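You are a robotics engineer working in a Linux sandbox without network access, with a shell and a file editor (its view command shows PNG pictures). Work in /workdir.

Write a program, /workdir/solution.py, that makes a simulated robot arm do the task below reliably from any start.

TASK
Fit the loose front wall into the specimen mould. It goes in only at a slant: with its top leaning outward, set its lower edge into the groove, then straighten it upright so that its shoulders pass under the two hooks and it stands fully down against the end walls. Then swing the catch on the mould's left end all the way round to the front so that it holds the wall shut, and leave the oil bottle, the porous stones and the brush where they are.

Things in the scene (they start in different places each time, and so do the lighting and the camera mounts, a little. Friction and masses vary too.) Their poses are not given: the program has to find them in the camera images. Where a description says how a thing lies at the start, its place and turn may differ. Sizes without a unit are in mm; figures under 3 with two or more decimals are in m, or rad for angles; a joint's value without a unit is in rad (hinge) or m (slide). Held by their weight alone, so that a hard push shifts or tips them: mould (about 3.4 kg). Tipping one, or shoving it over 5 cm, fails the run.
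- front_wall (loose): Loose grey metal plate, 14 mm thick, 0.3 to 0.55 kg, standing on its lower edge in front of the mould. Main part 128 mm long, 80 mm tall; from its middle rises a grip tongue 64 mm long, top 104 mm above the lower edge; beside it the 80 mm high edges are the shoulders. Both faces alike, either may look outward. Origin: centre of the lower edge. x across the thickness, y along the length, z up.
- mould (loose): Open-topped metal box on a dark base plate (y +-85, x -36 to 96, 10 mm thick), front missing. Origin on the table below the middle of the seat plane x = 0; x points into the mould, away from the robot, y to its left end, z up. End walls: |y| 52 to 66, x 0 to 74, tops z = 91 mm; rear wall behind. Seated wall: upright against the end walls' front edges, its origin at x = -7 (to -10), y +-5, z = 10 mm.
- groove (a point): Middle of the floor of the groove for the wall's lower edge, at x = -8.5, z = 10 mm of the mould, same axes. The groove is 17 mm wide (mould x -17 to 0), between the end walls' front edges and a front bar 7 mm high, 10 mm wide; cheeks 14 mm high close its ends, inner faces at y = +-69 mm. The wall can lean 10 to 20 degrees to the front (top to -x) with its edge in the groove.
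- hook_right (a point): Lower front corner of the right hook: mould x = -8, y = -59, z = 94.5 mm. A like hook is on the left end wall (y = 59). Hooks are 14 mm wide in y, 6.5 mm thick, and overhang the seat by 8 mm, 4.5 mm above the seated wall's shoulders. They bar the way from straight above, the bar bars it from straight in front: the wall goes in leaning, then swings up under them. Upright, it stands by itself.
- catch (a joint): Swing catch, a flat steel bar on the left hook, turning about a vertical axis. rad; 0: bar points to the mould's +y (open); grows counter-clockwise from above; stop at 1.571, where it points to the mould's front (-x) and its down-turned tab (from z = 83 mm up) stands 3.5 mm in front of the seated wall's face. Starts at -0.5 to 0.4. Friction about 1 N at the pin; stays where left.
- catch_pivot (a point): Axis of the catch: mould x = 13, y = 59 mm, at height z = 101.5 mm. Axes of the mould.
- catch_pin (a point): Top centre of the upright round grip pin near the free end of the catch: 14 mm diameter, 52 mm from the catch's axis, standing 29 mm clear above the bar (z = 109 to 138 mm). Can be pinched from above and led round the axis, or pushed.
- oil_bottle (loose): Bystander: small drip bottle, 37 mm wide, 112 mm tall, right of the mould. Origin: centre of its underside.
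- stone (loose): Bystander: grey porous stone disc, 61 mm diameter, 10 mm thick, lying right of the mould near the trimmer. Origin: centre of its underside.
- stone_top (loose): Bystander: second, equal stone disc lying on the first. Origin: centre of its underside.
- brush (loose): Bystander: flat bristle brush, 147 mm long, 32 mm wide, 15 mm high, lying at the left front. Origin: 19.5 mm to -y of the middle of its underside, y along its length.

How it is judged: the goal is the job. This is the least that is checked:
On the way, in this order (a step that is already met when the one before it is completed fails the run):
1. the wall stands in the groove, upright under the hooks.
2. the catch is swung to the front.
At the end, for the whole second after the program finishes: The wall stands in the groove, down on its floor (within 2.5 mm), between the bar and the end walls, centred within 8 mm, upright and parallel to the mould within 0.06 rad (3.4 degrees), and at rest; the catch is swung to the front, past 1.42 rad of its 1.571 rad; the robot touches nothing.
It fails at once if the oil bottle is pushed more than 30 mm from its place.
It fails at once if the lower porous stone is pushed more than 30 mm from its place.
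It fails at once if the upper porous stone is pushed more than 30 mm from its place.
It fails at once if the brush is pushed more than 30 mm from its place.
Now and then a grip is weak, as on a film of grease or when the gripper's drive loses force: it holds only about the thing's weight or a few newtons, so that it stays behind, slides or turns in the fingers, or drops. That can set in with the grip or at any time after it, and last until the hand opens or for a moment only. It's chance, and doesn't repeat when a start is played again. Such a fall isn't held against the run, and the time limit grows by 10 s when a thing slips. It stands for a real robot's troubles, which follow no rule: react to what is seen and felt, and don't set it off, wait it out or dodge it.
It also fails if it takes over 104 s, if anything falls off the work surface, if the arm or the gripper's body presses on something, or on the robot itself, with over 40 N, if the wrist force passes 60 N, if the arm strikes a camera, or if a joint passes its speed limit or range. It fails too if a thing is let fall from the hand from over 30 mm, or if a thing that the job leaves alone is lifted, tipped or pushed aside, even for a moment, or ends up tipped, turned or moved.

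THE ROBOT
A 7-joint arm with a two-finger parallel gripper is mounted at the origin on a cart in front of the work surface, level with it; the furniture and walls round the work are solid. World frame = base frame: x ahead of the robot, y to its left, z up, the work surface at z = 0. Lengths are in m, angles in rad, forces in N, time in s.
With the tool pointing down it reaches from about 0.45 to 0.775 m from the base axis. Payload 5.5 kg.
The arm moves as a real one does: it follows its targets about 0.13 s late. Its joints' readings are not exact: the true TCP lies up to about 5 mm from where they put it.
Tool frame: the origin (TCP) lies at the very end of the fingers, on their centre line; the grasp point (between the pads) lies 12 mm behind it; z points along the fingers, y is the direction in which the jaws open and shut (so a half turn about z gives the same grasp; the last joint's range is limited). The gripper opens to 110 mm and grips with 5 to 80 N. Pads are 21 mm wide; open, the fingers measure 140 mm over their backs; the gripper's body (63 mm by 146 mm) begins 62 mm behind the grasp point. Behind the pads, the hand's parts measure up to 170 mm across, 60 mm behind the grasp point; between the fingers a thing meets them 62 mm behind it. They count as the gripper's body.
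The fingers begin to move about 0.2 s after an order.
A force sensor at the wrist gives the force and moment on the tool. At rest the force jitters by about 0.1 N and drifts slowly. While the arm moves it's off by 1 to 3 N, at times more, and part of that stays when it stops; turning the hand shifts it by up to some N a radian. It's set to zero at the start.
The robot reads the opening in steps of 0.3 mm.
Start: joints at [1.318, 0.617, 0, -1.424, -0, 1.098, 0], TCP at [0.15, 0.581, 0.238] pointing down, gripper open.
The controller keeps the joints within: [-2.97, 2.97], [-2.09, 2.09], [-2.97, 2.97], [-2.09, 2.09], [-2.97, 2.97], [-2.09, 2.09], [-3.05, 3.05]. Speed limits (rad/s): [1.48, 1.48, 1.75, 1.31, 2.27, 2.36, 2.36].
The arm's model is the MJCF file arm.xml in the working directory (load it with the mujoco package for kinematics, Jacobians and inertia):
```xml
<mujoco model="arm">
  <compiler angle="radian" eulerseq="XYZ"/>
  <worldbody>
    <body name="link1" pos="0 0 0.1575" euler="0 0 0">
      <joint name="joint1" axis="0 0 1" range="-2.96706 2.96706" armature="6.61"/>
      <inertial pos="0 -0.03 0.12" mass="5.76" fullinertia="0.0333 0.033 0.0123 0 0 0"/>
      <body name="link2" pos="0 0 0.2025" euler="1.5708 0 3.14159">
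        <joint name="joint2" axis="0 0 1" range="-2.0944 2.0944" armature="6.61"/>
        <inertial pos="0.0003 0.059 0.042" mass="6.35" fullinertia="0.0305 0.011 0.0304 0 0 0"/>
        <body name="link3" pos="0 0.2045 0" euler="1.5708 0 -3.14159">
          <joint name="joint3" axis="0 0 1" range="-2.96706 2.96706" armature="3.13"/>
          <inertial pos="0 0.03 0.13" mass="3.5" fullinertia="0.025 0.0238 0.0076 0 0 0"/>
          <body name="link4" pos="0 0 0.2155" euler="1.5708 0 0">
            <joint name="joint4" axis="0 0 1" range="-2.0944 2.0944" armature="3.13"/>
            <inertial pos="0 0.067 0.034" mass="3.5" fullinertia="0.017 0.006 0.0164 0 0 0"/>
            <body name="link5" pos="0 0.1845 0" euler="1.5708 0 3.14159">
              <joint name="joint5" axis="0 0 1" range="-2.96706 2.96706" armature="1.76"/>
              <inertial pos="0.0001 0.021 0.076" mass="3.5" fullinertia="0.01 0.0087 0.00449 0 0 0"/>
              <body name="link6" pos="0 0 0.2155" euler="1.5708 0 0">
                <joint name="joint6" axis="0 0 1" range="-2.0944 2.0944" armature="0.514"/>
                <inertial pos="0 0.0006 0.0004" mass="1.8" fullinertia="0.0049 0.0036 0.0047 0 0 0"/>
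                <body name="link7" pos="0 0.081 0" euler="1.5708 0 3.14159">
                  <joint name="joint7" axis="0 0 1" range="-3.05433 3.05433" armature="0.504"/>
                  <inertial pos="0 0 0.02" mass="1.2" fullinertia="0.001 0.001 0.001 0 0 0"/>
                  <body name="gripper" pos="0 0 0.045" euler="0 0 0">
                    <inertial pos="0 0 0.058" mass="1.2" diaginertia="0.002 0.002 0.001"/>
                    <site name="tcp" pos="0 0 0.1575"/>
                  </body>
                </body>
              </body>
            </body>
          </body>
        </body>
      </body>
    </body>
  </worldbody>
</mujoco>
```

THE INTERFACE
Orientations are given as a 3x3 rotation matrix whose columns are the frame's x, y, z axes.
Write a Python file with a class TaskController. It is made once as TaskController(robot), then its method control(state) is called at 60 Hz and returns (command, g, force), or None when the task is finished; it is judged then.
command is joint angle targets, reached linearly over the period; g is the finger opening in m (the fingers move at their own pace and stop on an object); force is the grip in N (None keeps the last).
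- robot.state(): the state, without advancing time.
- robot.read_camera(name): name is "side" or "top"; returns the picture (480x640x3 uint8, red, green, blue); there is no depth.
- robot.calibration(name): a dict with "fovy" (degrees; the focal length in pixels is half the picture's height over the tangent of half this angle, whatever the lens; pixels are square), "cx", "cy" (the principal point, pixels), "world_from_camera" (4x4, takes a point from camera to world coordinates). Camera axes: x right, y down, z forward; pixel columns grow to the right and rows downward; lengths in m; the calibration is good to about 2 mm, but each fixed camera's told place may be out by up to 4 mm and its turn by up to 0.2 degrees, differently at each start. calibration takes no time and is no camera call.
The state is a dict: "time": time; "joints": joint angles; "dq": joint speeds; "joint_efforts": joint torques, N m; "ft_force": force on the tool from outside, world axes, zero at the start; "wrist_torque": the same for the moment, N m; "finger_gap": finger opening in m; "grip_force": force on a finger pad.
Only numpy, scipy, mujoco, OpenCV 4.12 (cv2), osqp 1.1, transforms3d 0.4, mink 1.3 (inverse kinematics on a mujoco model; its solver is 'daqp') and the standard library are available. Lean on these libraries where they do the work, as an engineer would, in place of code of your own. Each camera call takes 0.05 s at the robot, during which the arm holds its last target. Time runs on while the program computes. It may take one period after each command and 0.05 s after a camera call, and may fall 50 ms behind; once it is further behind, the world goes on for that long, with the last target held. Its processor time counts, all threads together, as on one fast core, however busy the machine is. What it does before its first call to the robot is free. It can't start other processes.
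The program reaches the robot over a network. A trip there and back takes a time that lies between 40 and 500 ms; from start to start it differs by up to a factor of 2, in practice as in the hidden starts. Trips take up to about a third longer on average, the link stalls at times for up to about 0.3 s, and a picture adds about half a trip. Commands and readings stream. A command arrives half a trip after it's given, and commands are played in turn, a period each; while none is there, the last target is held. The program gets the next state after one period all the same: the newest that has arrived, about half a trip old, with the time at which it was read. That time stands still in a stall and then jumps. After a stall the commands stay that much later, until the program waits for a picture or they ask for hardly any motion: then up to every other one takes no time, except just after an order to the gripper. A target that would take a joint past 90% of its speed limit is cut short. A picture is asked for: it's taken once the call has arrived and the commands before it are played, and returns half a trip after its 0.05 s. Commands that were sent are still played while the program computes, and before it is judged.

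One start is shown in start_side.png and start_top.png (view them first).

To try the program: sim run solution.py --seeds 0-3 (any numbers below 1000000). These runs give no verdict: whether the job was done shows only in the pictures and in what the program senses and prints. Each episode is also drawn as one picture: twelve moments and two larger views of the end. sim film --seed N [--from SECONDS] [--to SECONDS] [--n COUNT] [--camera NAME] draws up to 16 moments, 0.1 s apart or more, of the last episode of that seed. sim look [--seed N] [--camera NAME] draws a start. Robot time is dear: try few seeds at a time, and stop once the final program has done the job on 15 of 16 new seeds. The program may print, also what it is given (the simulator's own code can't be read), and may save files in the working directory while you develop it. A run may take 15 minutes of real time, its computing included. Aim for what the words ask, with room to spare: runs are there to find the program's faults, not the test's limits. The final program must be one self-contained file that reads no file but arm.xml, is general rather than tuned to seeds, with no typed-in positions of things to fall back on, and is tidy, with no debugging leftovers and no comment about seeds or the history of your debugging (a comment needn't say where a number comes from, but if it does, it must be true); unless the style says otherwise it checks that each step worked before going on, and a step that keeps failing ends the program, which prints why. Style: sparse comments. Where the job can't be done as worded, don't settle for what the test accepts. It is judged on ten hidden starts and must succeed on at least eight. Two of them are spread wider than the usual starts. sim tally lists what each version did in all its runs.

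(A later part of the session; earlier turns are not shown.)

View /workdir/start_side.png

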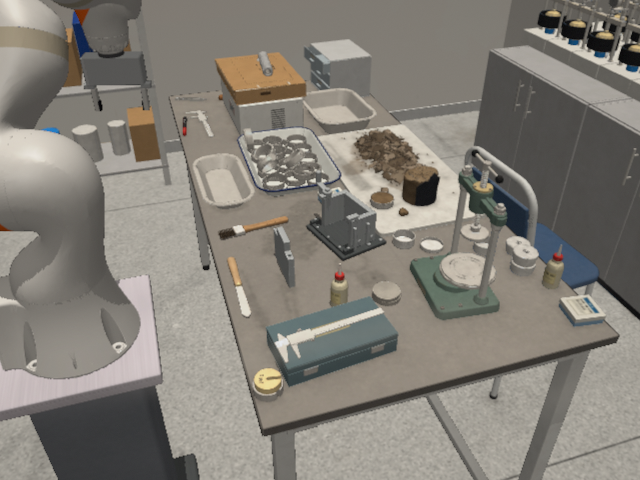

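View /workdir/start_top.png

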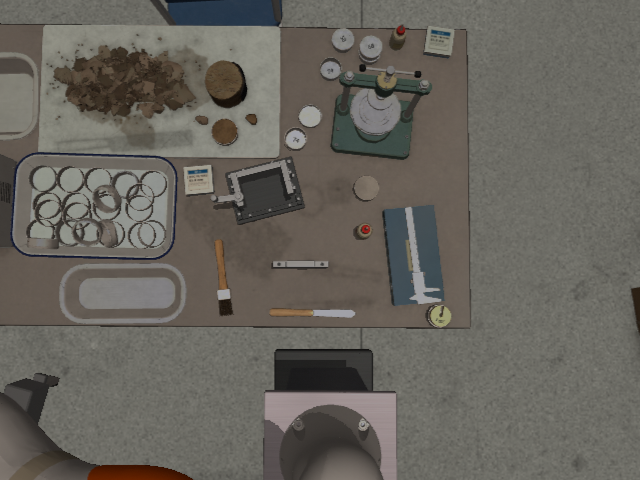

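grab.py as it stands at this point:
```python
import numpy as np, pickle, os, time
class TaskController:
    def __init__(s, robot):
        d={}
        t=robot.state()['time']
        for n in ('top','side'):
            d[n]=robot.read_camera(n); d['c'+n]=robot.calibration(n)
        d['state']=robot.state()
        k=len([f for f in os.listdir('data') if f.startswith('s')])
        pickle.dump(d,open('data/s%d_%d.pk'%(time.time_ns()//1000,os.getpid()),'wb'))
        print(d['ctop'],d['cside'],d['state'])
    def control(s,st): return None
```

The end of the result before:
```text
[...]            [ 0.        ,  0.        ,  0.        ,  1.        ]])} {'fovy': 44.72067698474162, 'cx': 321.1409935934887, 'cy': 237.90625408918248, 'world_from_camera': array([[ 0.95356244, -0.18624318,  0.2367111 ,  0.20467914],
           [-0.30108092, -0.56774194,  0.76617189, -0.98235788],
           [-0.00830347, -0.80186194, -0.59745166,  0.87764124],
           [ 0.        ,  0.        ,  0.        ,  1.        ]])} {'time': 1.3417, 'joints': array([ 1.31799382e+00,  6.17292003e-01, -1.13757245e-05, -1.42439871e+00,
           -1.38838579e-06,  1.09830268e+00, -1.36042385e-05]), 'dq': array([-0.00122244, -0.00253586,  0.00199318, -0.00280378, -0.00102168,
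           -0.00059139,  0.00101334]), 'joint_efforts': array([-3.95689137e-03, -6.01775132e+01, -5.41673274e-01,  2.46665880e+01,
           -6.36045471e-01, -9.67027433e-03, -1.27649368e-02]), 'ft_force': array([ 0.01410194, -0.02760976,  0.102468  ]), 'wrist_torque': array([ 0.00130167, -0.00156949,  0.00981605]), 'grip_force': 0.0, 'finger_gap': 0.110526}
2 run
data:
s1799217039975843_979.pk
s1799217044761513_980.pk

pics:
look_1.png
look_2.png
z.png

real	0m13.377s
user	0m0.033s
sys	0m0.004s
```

```bash
cd /workdir; sed -i '/print(/d' grab.py; sim run grab.py --seeds 2-11 | grep seed; python -c "
import glob,pickle,cv2,os,numpy as np
fs=sorted(glob.glob('data/s*_*.pk'))
for i,f in enumerate(fs): os.rename(f,'data/start%d.pk'%i)
D=[pickle.load(open('data/start%d.pk'%i,'rb')) for i in range(12)]
for n,sl in (('top',np.s_[90:350,130:450]),('side',np.s_[120:380,170:490])):
    im=np.vstack([np.hstack([D[4*r+c][n][sl] for c in range(4)]) for r in range(3)])
    cv2.imwrite('pics/all_%s.png'%n,cv2.resize(im[...,::-1],None,fx=1.5,fy=1.5,interpolation=cv2.INTER_CUBIC))
for d in D: print(d['state']['time'], d['ctop']['world_from_camera'][:3,3], d['cside']['world_from_camera'][:3,3])
"
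```

View /workdir/pics/all_top.png

View /workdir/pics/all_side.png

```text
seed 2: ran (2.63 s)
seed 3: ran (2.16 s)
seed 4: ran (2.58 s)
seed 5: ran (2.36 s)
seed 6: ran (2.45 s)
seed 7: ran (2.32 s)
seed 8: ran (2.32 s)
seed 9: ran (2.54 s)
seed 10: ran (2.51 s)
seed 11: ran (2.51 s)
1.3417 [0.42787244 0.05207952 1.41238545] [ 0.20467914 -0.98235788  0.87764124]
1.025 [0.42562265 0.06352508 1.41528122] [ 0.18715263 -0.98755739  0.85467903]
0.7333 [0.4278741  0.04496079 1.43435875] [ 0.18681128 -0.9919924   0.8687218 ]
1.1333 [0.41239107 0.04551142 1.43901992] [ 0.20920491 -0.98864263  0.87237458]
0.9 [0.40344316 0.05112352 1.43927789] [ 0.21673529 -0.99235583  0.8624117 ]
1.0917 [0.42965237 0.05057662 1.40985732] [ 0.19378868 -0.98039888  0.87814751]
0.975 [0.4121076  0.03190062 1.4387454 ] [ 0.1908212  -0.9944948   0.87732338]
0.8667 [0.42969522 0.06206213 1.4085888 ] [ 0.18944189 -1.00768726  0.84771609]
0.8667 [0.40235902 0.05853105 1.42917085] [ 0.21620731 -0.97834987  0.87027378]
1.05 [0.39977835 0.04521731 1.43525163] [ 0.20629952 -1.00793413  0.86226528]
1.025 [0.41590334 0.04859326 1.44234315] [ 0.20192479 -0.96902808  0.85320189]
1.025 [0.40545184 0.04968619 1.40949746] [ 0.19170724 -0.99005718  0.8575461 ]
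```

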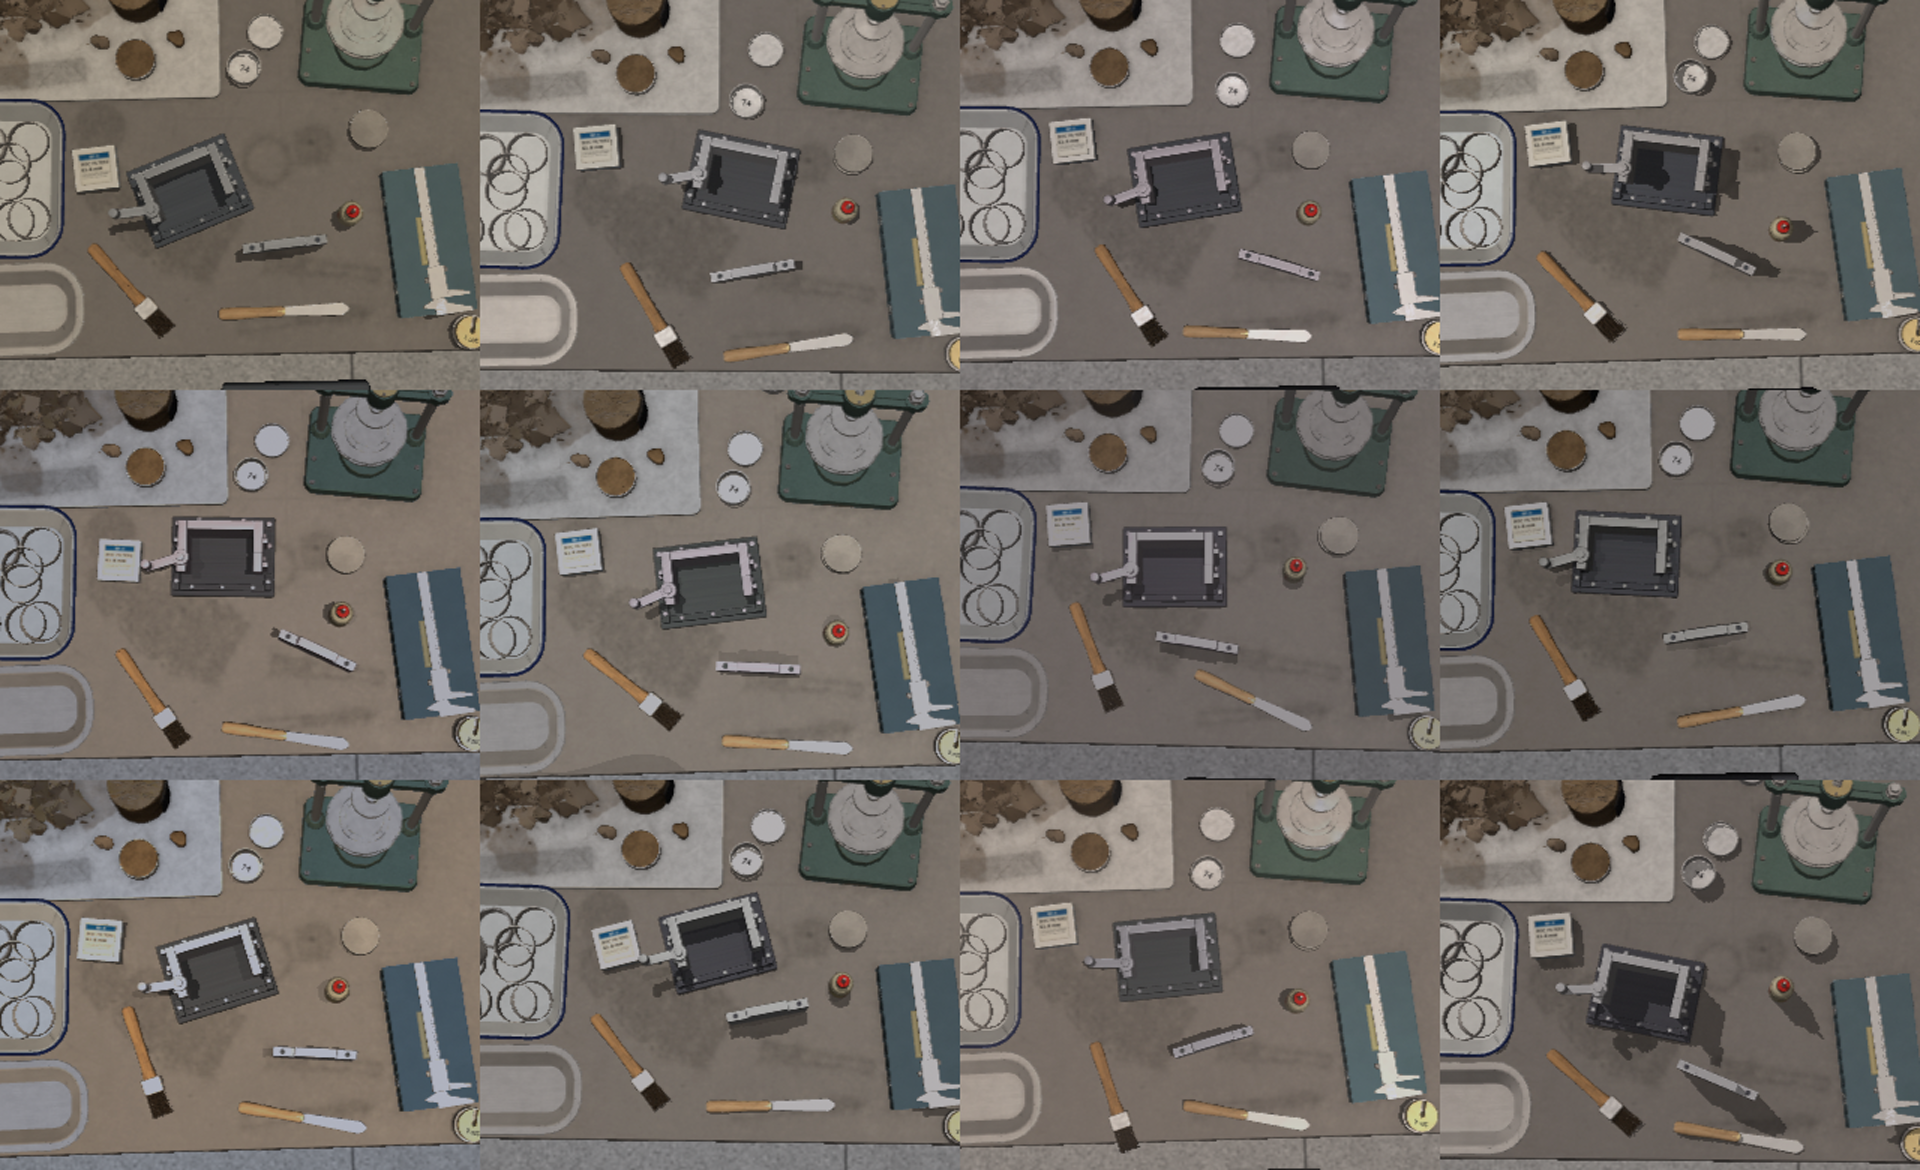

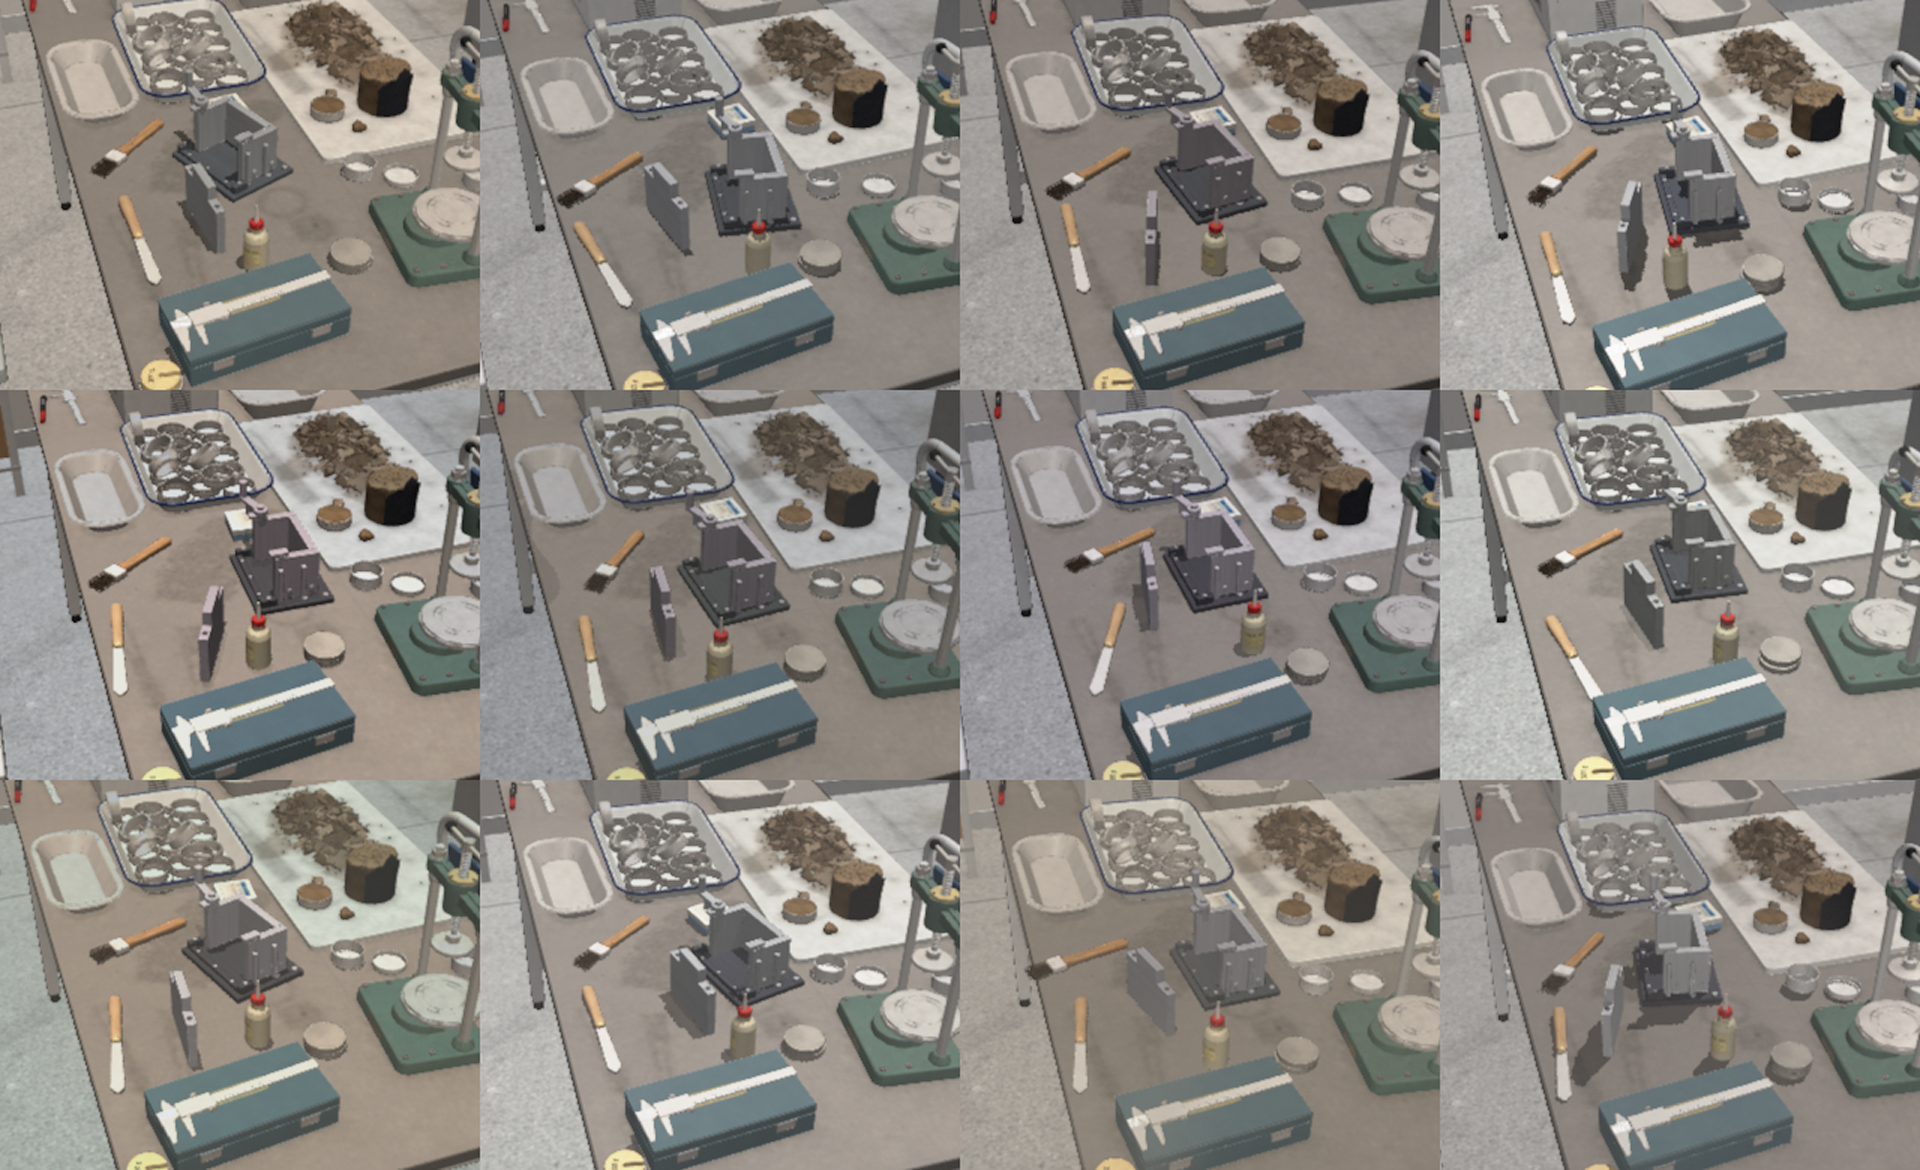

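```bash
cd /workdir; cat > rect.py <<'E'
import pickle,cv2,numpy as np
D=[pickle.load(open('data/start%d.pk'%i,'rb')) for i in range(12)]
ims=[]
for i in (0,3,10,11):
    ims.append(np.vstack([cv2.resize(D[i]['top'][165:290,195:360,::-1],None,fx=3,fy=3,interpolation=0),cv2.resize(D[i]['side'][170:295,250:415,::-1],None,fx=3,fy=3,interpolation=0)]))
cv2.imwrite('pics/z.png',np.hstack(ims))
cv2.imwrite('pics/z2.png',cv2.resize(np.hstack([D[4]['side'][20:140,50:200,::-1],D[4]['top'][340:460,0:150,::-1]]),None,fx=6,fy=6,interpolation=cv2.INTER_CUBIC))
g=cv2.cvtColor(D[4]['top'],cv2.COLOR_RGB2GRAY)
print(g[250:275,305:325])
# straightness of the table's edge
for d in D[:4]:
    g=cv2.GaussianBlur(cv2.cvtColor(d['top'],cv2.COLOR_RGB2GRAY).astype(np.float32),(0,0),1)
    gy=cv2.Sobel(g,-1,0,1); xs=np.arange(5,450); ys=310+np.argmax(gy[310:350,5:450],0)
    ok=np.ones(len(xs),bool)
    for k in range(8):
        p=np.polyfit(xs[ok]-320,ys[ok],2 if k>3 else 1); r=abs(np.polyval(p,xs-320)-ys); ok=r<max(1,np.percentile(r,60))
    print(p,ok.sum())
import mujoco,mink
m=mujoco.MjModel.from_xml_path('arm.xml');d=mujoco.MjData(m);d.qpos[:]=D[0]['state']['joints'];mujoco.mj_forward(m,d);print(d.site_xpos,d.site_xmat.reshape(3,3))
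E
python rect.py
```

View /workdir/pics/z.png

View /workdir/pics/z2.png

```text
[[122 120 120 120 121 122 118  83  66  67  67 109 156 166 166 132 124 123
  120 123]
 [120 121 121 122 122 119  83  66  66  66  66  91 153 166 166 166 165 135
  104 118]
 [119 121 121 122 122  84  67  66  66  66  66 130 162 167 166 164 144 138
  157 143]
 [119 121 122 121 121  88  68  67  66  67  65 151 168 168 168 130  83  70
  110 157]
 [119 121 121 120 120 120  87  74  74  74  97 150 164 168 168 108  71  71
  111 158]
 [119 120 120 120 119 119 121 122 121 121  74  33 101 153 163 135  97  86
  135 163]
 [119 120 120 120 119 120 121 121 121 120  93  56  39  30  96 151 164 168
  169 169]
 [119 120 120 119 120 122 121 121 120 120 120 106  76  50  39  29  81 149
  163 168]
 [120 121 121 121 121 120 120 120 120 120 119 119 122 107  76  50  38  34
   60 146]
 [119 119 120 121 120 119 119 119 119 118 120 119 121 120 120 106  75  51
   39  33]
 [118 119 119 118 117 117 117 117 117 117 117 118 121 121 120 121 121 106
   75  53]
 [118 119 118 117 117 115 116 116 116 117 117 117 118 119 119 120 121 119
  118 118]
 [119 120 118 118 116 116 116 117 117 117 116 116 117 118 118 119 120 118
  117 118]
 [120 121 120 117 116 114 115 117 116 116 116 117 118 119 119 120 121 120
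  119 119]
 [120 121 120 117 116 114 114 115 114 114 115 116 117 118 119 119 119 119
  119 120]
 [122 122 121 119 115 114 113 111 109 110 112 113 113 116 117 116 116 116
  117 120]
 [122 122 120 117 116 114 111 107 105 106 107 109 110 111 113 113 112 114
  116 118]
 [121 120 119 117 116 115 110 104 102 102 103 105 108 109 108 109 110 112
  115 116]
 [121 121 119 118 117 114 110 106 103 104 105 107 107 107 107 107 108 109
  109 111]
 [122 122 122 120 118 114 110 106 105 106 108 108 106 106 104 104 105 107
  108 109]
 [120 120 119 118 116 112 108 106 107 107 108 108 108 106 104 103 104 107
  109 110]
 [119 119 118 116 114 110 108 107 107 108 108 108 110 107 104 103 104 107
  109 109]
 [122 121 120 116 114 112 110 109 109 109 108 110 112 110 108 106 106 107
  108 108]
 [122 122 121 118 115 112 111 110 111 111 110 111 113 112 108 108 108 108
  109 109]
 [120 121 121 120 118 114 112 112 114 115 113 113 114 112 109 109 110 111
  110 109]]
[-6.58653031e-07 -2.01230192e-02  3.26434307e+02] 429
[-1.45665120e-06  6.73497621e-03  3.38314096e+02] 291
[-2.76950020e-06 -1.37008226e-02  3.29538849e+02] 292
[-1.04663379e-06 -2.86369180e-02  3.29301692e+02] 352
[[0.15008446 0.58095203 0.23751371]] [[-2.50113589e-01 -9.68216416e-01  4.05013357e-04]
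 [-9.68215184e-01  2.50113917e-01  1.54439289e-03]
 [-1.59660602e-03 -5.86643425e-06 -9.99998725e-01]]
```

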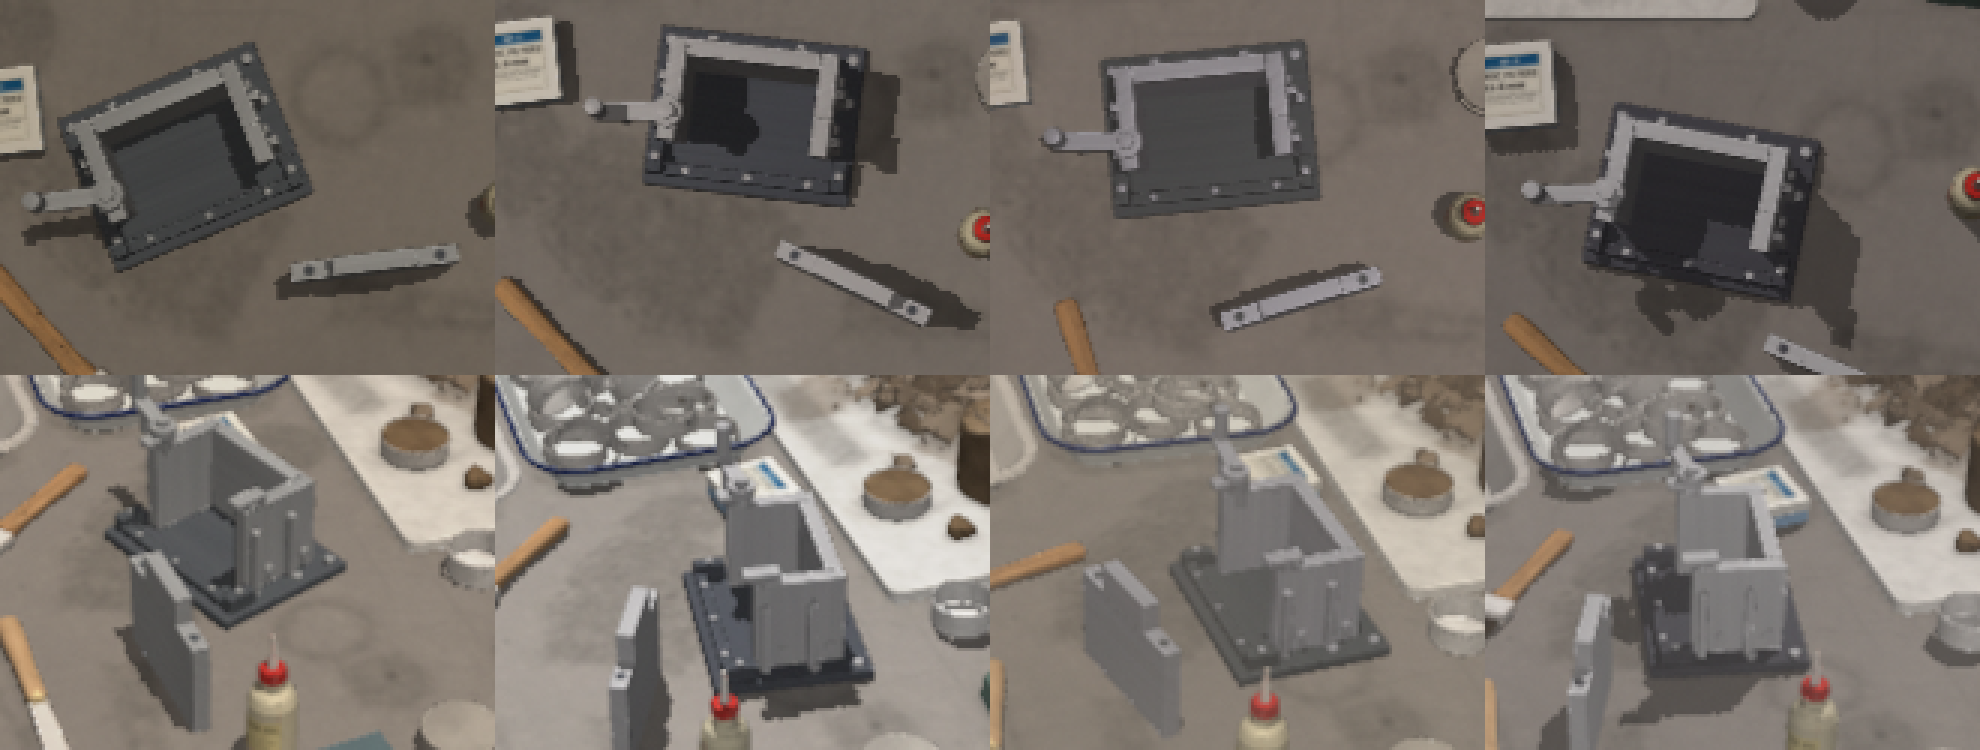

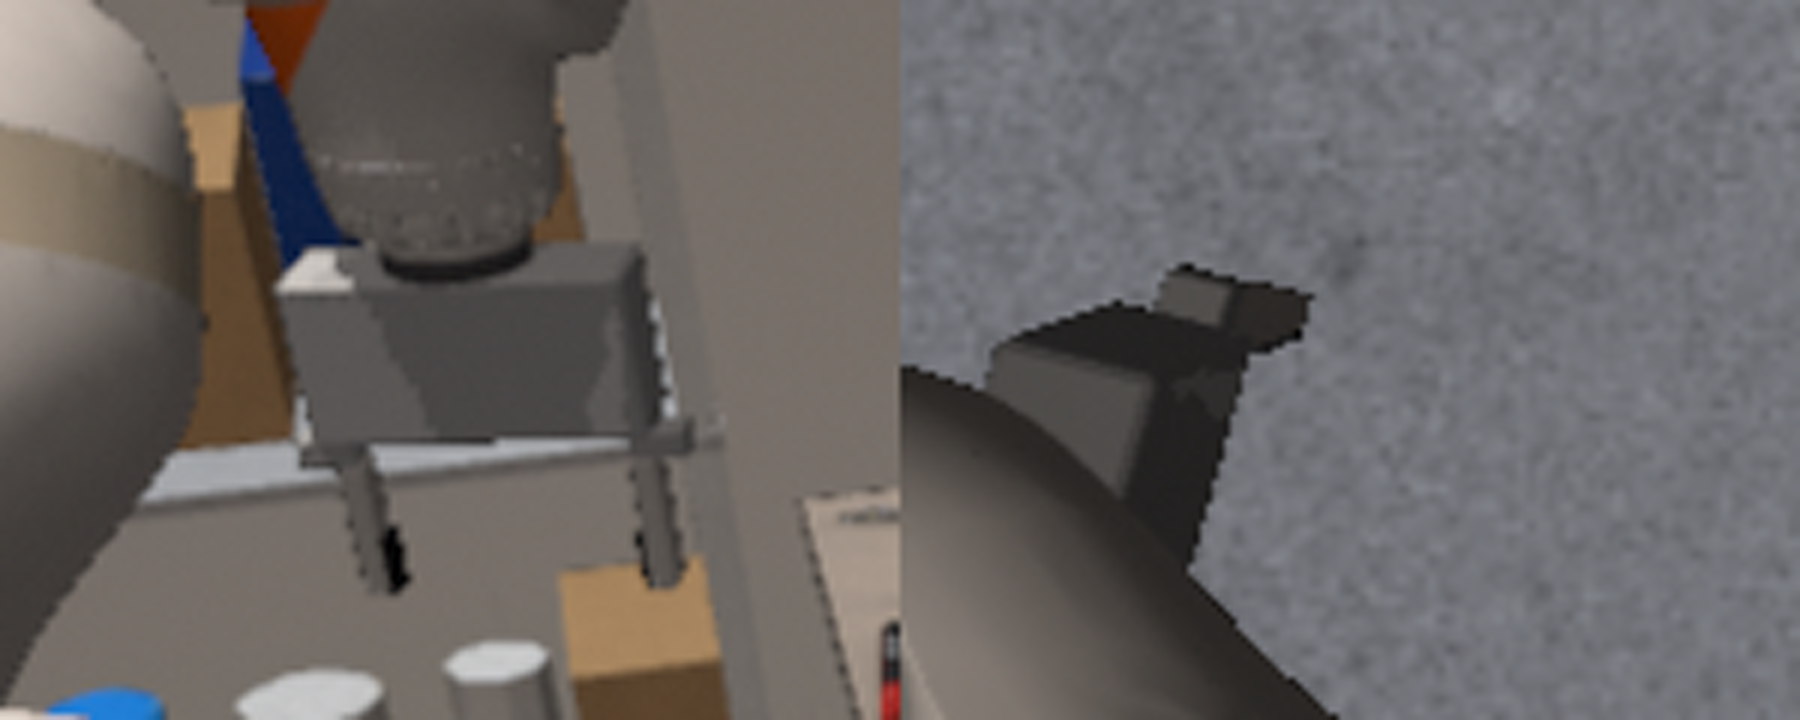

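```bash
cd /workdir; cat > vis.py <<'E'
import itertools

import cv2
import mink
import mujoco
import numpy as np
from scipy.optimize import least_squares
from scipy.spatial.transform import Rotation, Slerp

cv2.setNumThreads(1)
MM = 1e-3


def boxes(*rows):
    """Rows of x0, x1, y0, y1, z0, z1 in mm."""
    return np.array(rows, float).reshape(-1, 3, 2) * MM


WALL = boxes((-7, 7, -64, 64, 0, 80), (-7, 7, -32, 32, 80, 104))
MOULD = boxes((-36, 96, -85, 85, 0, 10), (0, 74, 52, 66, 10, 91), (0, 74, -66, -52, 10, 91),
              (60, 74, -52, 52, 10, 91), (-8, 20, -66, -52, 94.5, 101), (-8, 20, 52, 66, 94.5, 101))
# Faces seen from above: height, +1 if brighter than what is round it, corners counter-clockwise.
MOULD_FACES = [(10, -1, [(-36, -85), (96, -85), (96, 85), (-36, 85)]),
               (91, 1, [(-4, -66), (74, -66), (74, 66), (-4, 66), (-4, 52), (60, 52), (60, -52), (-4, -52)])]
WALL_FACES = [(90, 1, [(-7, -64), (7, -64), (7, 64), (-7, 64)])]


def pose(x=0.0, y=0.0, z=0.0, yaw=0.0, pitch=0.0, roll=0.0):
    T = np.eye(4)
    T[:3, :3] = Rotation.from_euler('ZYX', [yaw, pitch, roll]).as_matrix()
    T[:3, 3] = x, y, z
    return T


inv = np.linalg.inv


def apply(T, points):
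    return np.asarray(points) @ T[:3, :3].T + T[:3, 3]


def yaw_of(T):
    return np.arctan2(-T[0, 1], T[1, 1])


def edges(solid, step=3 * MM):
    """Points on the creases of a union of boxes, and the creases' directions."""
    points, along = [], []
    for box, k in itertools.product(solid, range(3)):
        i, j = (k + 1) % 3, (k + 2) % 3
        run = np.arange(box[k, 0] + step, box[k, 1] - 0.6 * step, step)
        for a, b in itertools.product(box[i], box[j]):
            p = np.zeros((len(run), 3))
            p[:, k], p[:, i], p[:, j] = run, a, b
            filled = 0
            for s, t in itertools.product((-1e-4, 1e-4), repeat=2):
                q = (p + s * np.eye(3)[i] + t * np.eye(3)[j])[:, None]
                filled = filled + ((q > solid[..., 0]) & (q < solid[..., 1])).all(2).any(1)
            p = p[filled % 2 == 1]
            points.append(p)
            along.append(np.tile(np.eye(3)[k], (len(p), 1)))
    return np.vstack(points), np.vstack(along)


class View:
    def __init__(self, image, calibration):
        self.T = np.array(calibration['world_from_camera'], float)
        self.f = image.shape[0] / 2 / np.tan(np.radians(calibration['fovy']) / 2)
        self.centre = np.array([calibration['cx'], calibration['cy']])
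        self.rgb = cv2.GaussianBlur(image.astype(np.float32), (0, 0), 0.5)
        self.grey = self.rgb.mean(2)

    def project(self, points):
        p = (points - self.T[:3, 3]) @ self.T[:3, :3]
        return self.f * p[..., :2] / p[..., 2:] + self.centre

    def sample(self, image, pixels):
        return cv2.remap(image, pixels.astype(np.float32), None, cv2.INTER_CUBIC, borderMode=cv2.BORDER_REPLICATE)

    def hidden(self, points, solid, T):
        to_solid = inv(T)
        p = apply(to_solid, points)
        ray = (apply(to_solid, self.T[:3, 3]) - p)[:, None, :, None] + 1e-12
        t = (solid + [1e-4, -1e-4] - p[:, None, :, None]) / ray
        return (np.maximum(t.min(3).max(2), 0) < t.max(3).min(2)).any(1)

    def outline(self, solid, T, others=()):
        points, along = edges(solid)
        for other, T_other in [(solid, T), *others]:
            seen = ~self.hidden(apply(T, points), other, T_other)
            points, along = points[seen], along[seen]
        tangent = self.project(apply(T, points + along * MM)) - self.project(apply(T, points))
        length = np.linalg.norm(tangent, axis=1)
        keep = length > 0.12
        return points[keep], tangent[keep, ::-1] * [1, -1] / length[keep, None]

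    def contrast(self, pixels, normals):
        """Strength, 0 to 1, of the edge across each normal; pixels is (n, m, 2)."""
        half = 0.6 * normals[:, None]
        step = np.linalg.norm(self.sample(self.rgb, pixels + half) - self.sample(self.rgb, pixels - half), axis=2)
        return step / (step + 20)


def fit(view, solid, place, spans, others=()):
    """Lay a solid's edges on the picture's. place(params) gives the pose; spans holds each parameter's trial values.

    Returns the parameters and the share of the outline that lies on an edge."""
    trials = np.array(list(itertools.product(*spans)), float)
    points, normals = view.outline(solid, place(trials.mean(0)), others)
    pixels = np.stack([view.project(apply(place(p), points)) for p in trials], 1)
    params = trials[view.contrast(pixels, normals).mean(0).argmax()]
    points, normals = view.outline(solid, place(params), others)
    shifts = np.linspace(-2, 2, 41)
    for width in (1.2, 0.8, 0.8):
        pixels = view.project(apply(place(params), points))
        c = view.contrast(pixels[:, None] + shifts[:, None] * normals[:, None], normals)
        peak = (c[:, 1:-1] > c[:, :-2]) & (c[:, 1:-1] >= c[:, 2:]) & (c[:, 1:-1] > 0.2)
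        merit = peak * c[:, 1:-1] * np.exp(-0.5 * (shifts[1:-1] / width) ** 2)
        shift, found = shifts[1:-1][merit.argmax(1)], peak.any(1)
        goal = pixels + shift[:, None] * normals

        def misfit(p):
            return found * ((view.project(apply(place(p), points)) - goal) * normals).sum(1)

        params = least_squares(misfit, params, loss='cauchy', f_scale=0.3, x_scale='jac', xtol=1e-4, ftol=1e-4).x
    return params, np.mean(found & (np.abs(misfit(params)) < 0.5))


def search(view, faces, yaws, count):
    """The likeliest poses of a thing on the table, from the outlines of its top faces."""
    cell, half = 2.5 * MM, 54
    xs, ys = np.arange(0.33, 0.88, cell), np.arange(-0.35, 0.45, cell)
    grid = np.stack(np.meshgrid(xs, ys, indexing='ij'), 2)
    slopes = []
    for z, sign, _ in faces:
        flat = view.sample(view.grey, view.project(np.dstack([grid, np.full(grid.shape[:2], z * MM)])))
        flat = cv2.GaussianBlur(flat, (0, 0), 0.9)
        g = np.dstack(np.gradient(flat))
        slopes.append(sign * g / np.sqrt((g ** 2).sum(2, keepdims=True) + 25))
    scores = np.zeros((len(yaws),) + grid.shape[:2], np.float32)
    for score, yaw in zip(scores, yaws):
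        for (_, _, corners), slope in zip(faces, slopes):
            corners = np.array(corners) * MM / cell @ pose(yaw=yaw)[:2, :2].T
            kernel = np.zeros((2 * half + 1, 2 * half + 1, 2), np.float32)
            for a, b in zip(corners, np.roll(corners, -1, 0)):
                n = int(np.linalg.norm(b - a)) + 1
                at = np.rint(np.linspace(a, b, n) + half).astype(int)
                np.add.at(kernel, tuple(at.T), np.array([a[1] - b[1], b[0] - a[0]]) / n)
            for k in range(2):
                score += cv2.filter2D(slope[..., k], -1, kernel[..., k], borderType=cv2.BORDER_CONSTANT)
    best, found = scores.max(0), []
    for _ in range(count):
        i, j = np.unravel_index(best.argmax(), best.shape)
        found.append(pose(xs[i], ys[j], 0, yaws[scores[:, i, j].argmax()]))
        best[np.linalg.norm(grid - grid[i, j], axis=2) < 0.035] = -np.inf
    return found
E
cat > t1.py <<'E'
from vis import *
import pickle,time
def draw(v,items,c,s=5,w=(80,70)):
    c=v.project(np.array(c)).astype(int); x0,y0=c[0]-w[0],c[1]-w[1]
    im=cv2.resize(v.rgb[y0:y0+2*w[1],x0:x0+2*w[0],::-1].clip(0,255).astype(np.uint8),None,fx=s,fy=s,interpolation=cv2.INTER_CUBIC)
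    for S,T in items:
        p,n=v.outline(S,T,[o for o in items if o[0] is not S])
        for u in (v.project(apply(T,p))-[x0,y0]+.5)*s-.5: cv2.circle(im,tuple(np.rint(u).astype(int)),1,(0,255,0),-1)
    return im
if __name__=='__main__':
  np.set_printoptions(precision=1,suppress=True)
  ims=[]
  for i in range(12):
    d=pickle.load(open('data/start%d.pk'%i,'rb'))
    top,side=View(d['top'],d['ctop']),View(d['side'],d['cside'])
    t=time.time()
    M=search(top,MOULD_FACES,np.arange(-1,1.01,.05),1)[0]; t1=time.time()-t
    sp=np.arange(-3,3.1,1.5)*MM; wide=np.arange(-14,14.1,2)*MM
    pl=lambda T:(lambda p:T@pose(p[0],p[1],0,*p[2:]))
    p,sc=fit(top,MOULD,pl(M),[sp,sp,[-.025,0,.025]]); M=pl(M)(p)
    p,sc2=fit(side,MOULD,pl(M),[wide,wide,[0]]); Ms=pl(M)(p)
    print(i,'M',M[:2,3]*1e3,'%.3f %.2f %.2f'%(yaw_of(M),sc,sc2),(Ms-M)[:2,3]*1e3,'dyaw %.2f'%np.degrees(p[2]),'t %.2f %.2f'%(t1,time.time()-t))
    res=[]
    for W in search(top,WALL_FACES,np.arange(-1.55,1.6,.05),6):
        p,sc=fit(top,WALL,pl(W),[sp,sp,[-.025,0,.025]]); W=pl(W)(p)
        W2=Ms@inv(M)@W
        p,sc2=fit(side,WALL,pl(W2),[sp,sp,[0]]); res.append((sc+sc2,sc,sc2,W,pl(W2)(p),p))
    print('    ',[(round(float(r[1]),2),round(float(r[2]),2)) for r in res],'%.2f'%(time.time()-t))
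    _,_,_,W,Ws,p=max(res,key=lambda r:r[0])
    print('    W',W[:2,3]*1e3,'%.3f'%yaw_of(W),p[:2]*1e3,'%.2f'%np.degrees(p[2]), 'in mould',(inv(M)@W)[:2,3]*1e3)
    if i in(0,3,10): ims.append(np.vstack([draw(top,[(MOULD,M),(WALL,W)],(M+W)[:3,3]/2+[.03,0,.04],4),draw(side,[(MOULD,Ms),(WALL,Ws)],(M+W)[:3,3]/2+[.02,0,.04],4)]))
  cv2.imwrite('pics/z.png',np.hstack(ims))
E
OMP_NUM_THREADS=1 python t1.py
```

View /workdir/pics/z.png

```text
0 M [537.4 174.2] 0.368 0.81 0.66 [ 4.8 -9.3] dyaw -0.38 t 2.91 3.06
     [(0.31, 0.22), (0.48, 0.4), (0.42, 0.28), (0.32, 0.22), (0.67, 0.93), (0.27, 0.18)] 5.57
    W [475.1  35.7] 0.096 [0.9 0.2] 0.51 in mould [-108.  -106.9]
1 M [585.1  99.2] -0.192 0.78 0.67 [-5.6 -1.6] dyaw -0.12 t 2.70 2.84
     [(0.64, 0.74), (0.33, 0.18), (0.44, 0.27), (0.32, 0.14), (0.5, 0.37), (0.49, 0.33)] 5.30
    W [465.3  74.5] 0.174 [ 0.6 -0.9] -0.29 in mould [-112.9  -47.1]
2 M [565.2 137. ] 0.150 0.77 0.62 [ 1.7 -3. ] dyaw -0.27 t 2.76 2.90
     [(0.31, 0.26), (0.81, 0.76), (0.54, 0.29), (0.61, 0.32), (0.37, 0.18), (0.28, 0.26)] 5.49
    W [453.4  -7. ] -0.297 [-0.2 -0.1] 1.00 in mould [-132.1 -125.6]
3 M [586.3 138.5] -0.146 0.80 0.70 [-1.5  6.7] dyaw 0.04 t 2.75 2.90
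     [(0.31, 0.18), (0.98, 0.85), (0.61, 0.47), (0.24, 0.2), (0.62, 0.3), (0.37, 0.28)] 5.42
    W [473.7  57.2] -0.468 [ 0.8 -2.3] 0.15 in mould [-99.6 -96.9]
4 M [599.1 139.5] -0.029 0.81 0.75 [0.7 3.6] dyaw -0.11 t 2.81 2.96
     [(0.31, 0.21), (0.91, 0.94), (0.67, 0.47), (0.3, 0.18), (0.26, 0.18), (0.31, 0.44)] 5.60
    W [469.3  -9.9] -0.454 [ 0.4 -2. ] 0.26 in mould [-125.4 -153.1]
5 M [571.6 116. ] 0.089 0.77 0.77 [ 2.7 -3.1] dyaw -0.06 t 2.78 2.92
     [(0.56, 0.82), (0.34, 0.23), (0.43, 0.53), (0.33, 0.2), (0.43, 0.41), (0.7, 0.35)] 5.46
    W [462.1  45.7] -0.077 [-1.  -2.1] 0.26 in mould [-115.4  -60.3]
6 M [566.  148.8] 0.025 0.64 0.77 [4.3 5. ] dyaw -0.36 t 2.88 3.06
     [(0.84, 0.82), (0.23, 0.24), (0.24, 0.43), (0.27, 0.18), (0.7, 0.29), (0.65, 0.31)] 5.61
    W [470.1 107.6] -0.143 [ 0.1 -2.7] 0.09 in mould [-96.9 -38.8]
7 M [586.  174.3] -0.063 0.81 0.73 [-4.2 -0.2] dyaw -0.03 t 2.86 3.00
     [(0.31, 0.18), (0.88, 0.86), (0.51, 0.4), (0.29, 0.18), (0.49, 0.24), (0.58, 0.2)] 5.51
    W [484.9  49.5] 0.130 [ 0.6 -0.1] -0.46 in mould [ -93.  -130.9]
8 M [565.4 132.1] 0.272 0.78 0.77 [ 1.7 -6.4] dyaw -0.32 t 2.72 2.86
     [(0.88, 0.87), (0.32, 0.21), (0.56, 0.4), (0.32, 0.18), (0.57, 0.36), (0.57, 0.34)] 5.31
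    W [452.4  -9.8] -0.075 [ 1.4 -1.5] 0.08 in mould [-147.1 -106.3]
9 M [604.2 129.1] 0.268 0.70 0.66 [-10.2   1.3] dyaw -0.40 t 2.81 3.01
     [(0.88, 0.75), (0.32, 0.18), (0.78, 0.33), (0.62, 0.27), (0.35, 0.18), (0.72, 0.36)] 5.57
    W [517.2  54.8] 0.199 [ 0.6 -2.3] 0.49 in mould [-103.6  -48.7]
10 M [575.2 142.2] 0.070 0.77 0.75 [-0.6  5.1] dyaw 0.02 t 2.77 2.96
     [(0.94, 0.83), (0.31, 0.21), (0.47, 0.52), (0.28, 0.16), (0.25, 0.23), (0.63, 0.35)] 5.39
    W [462.5  71.4] 0.266 [-0.9  1.1] -0.12 in mould [-117.4  -62.8]
11 M [534.8 177.2] -0.185 0.77 0.69 [7.8 7. ] dyaw 0.22 t 2.67 2.81
     [(0.31, 0.23), (0.88, 0.9), (0.52, 0.38), (0.32, 0.18), (0.49, 0.58), (0.36, 0.25)] 5.27
    W [425.9  55.4] -0.391 [-1.5 -1.8] -0.15 in mould [ -84.5 -139.8]
```

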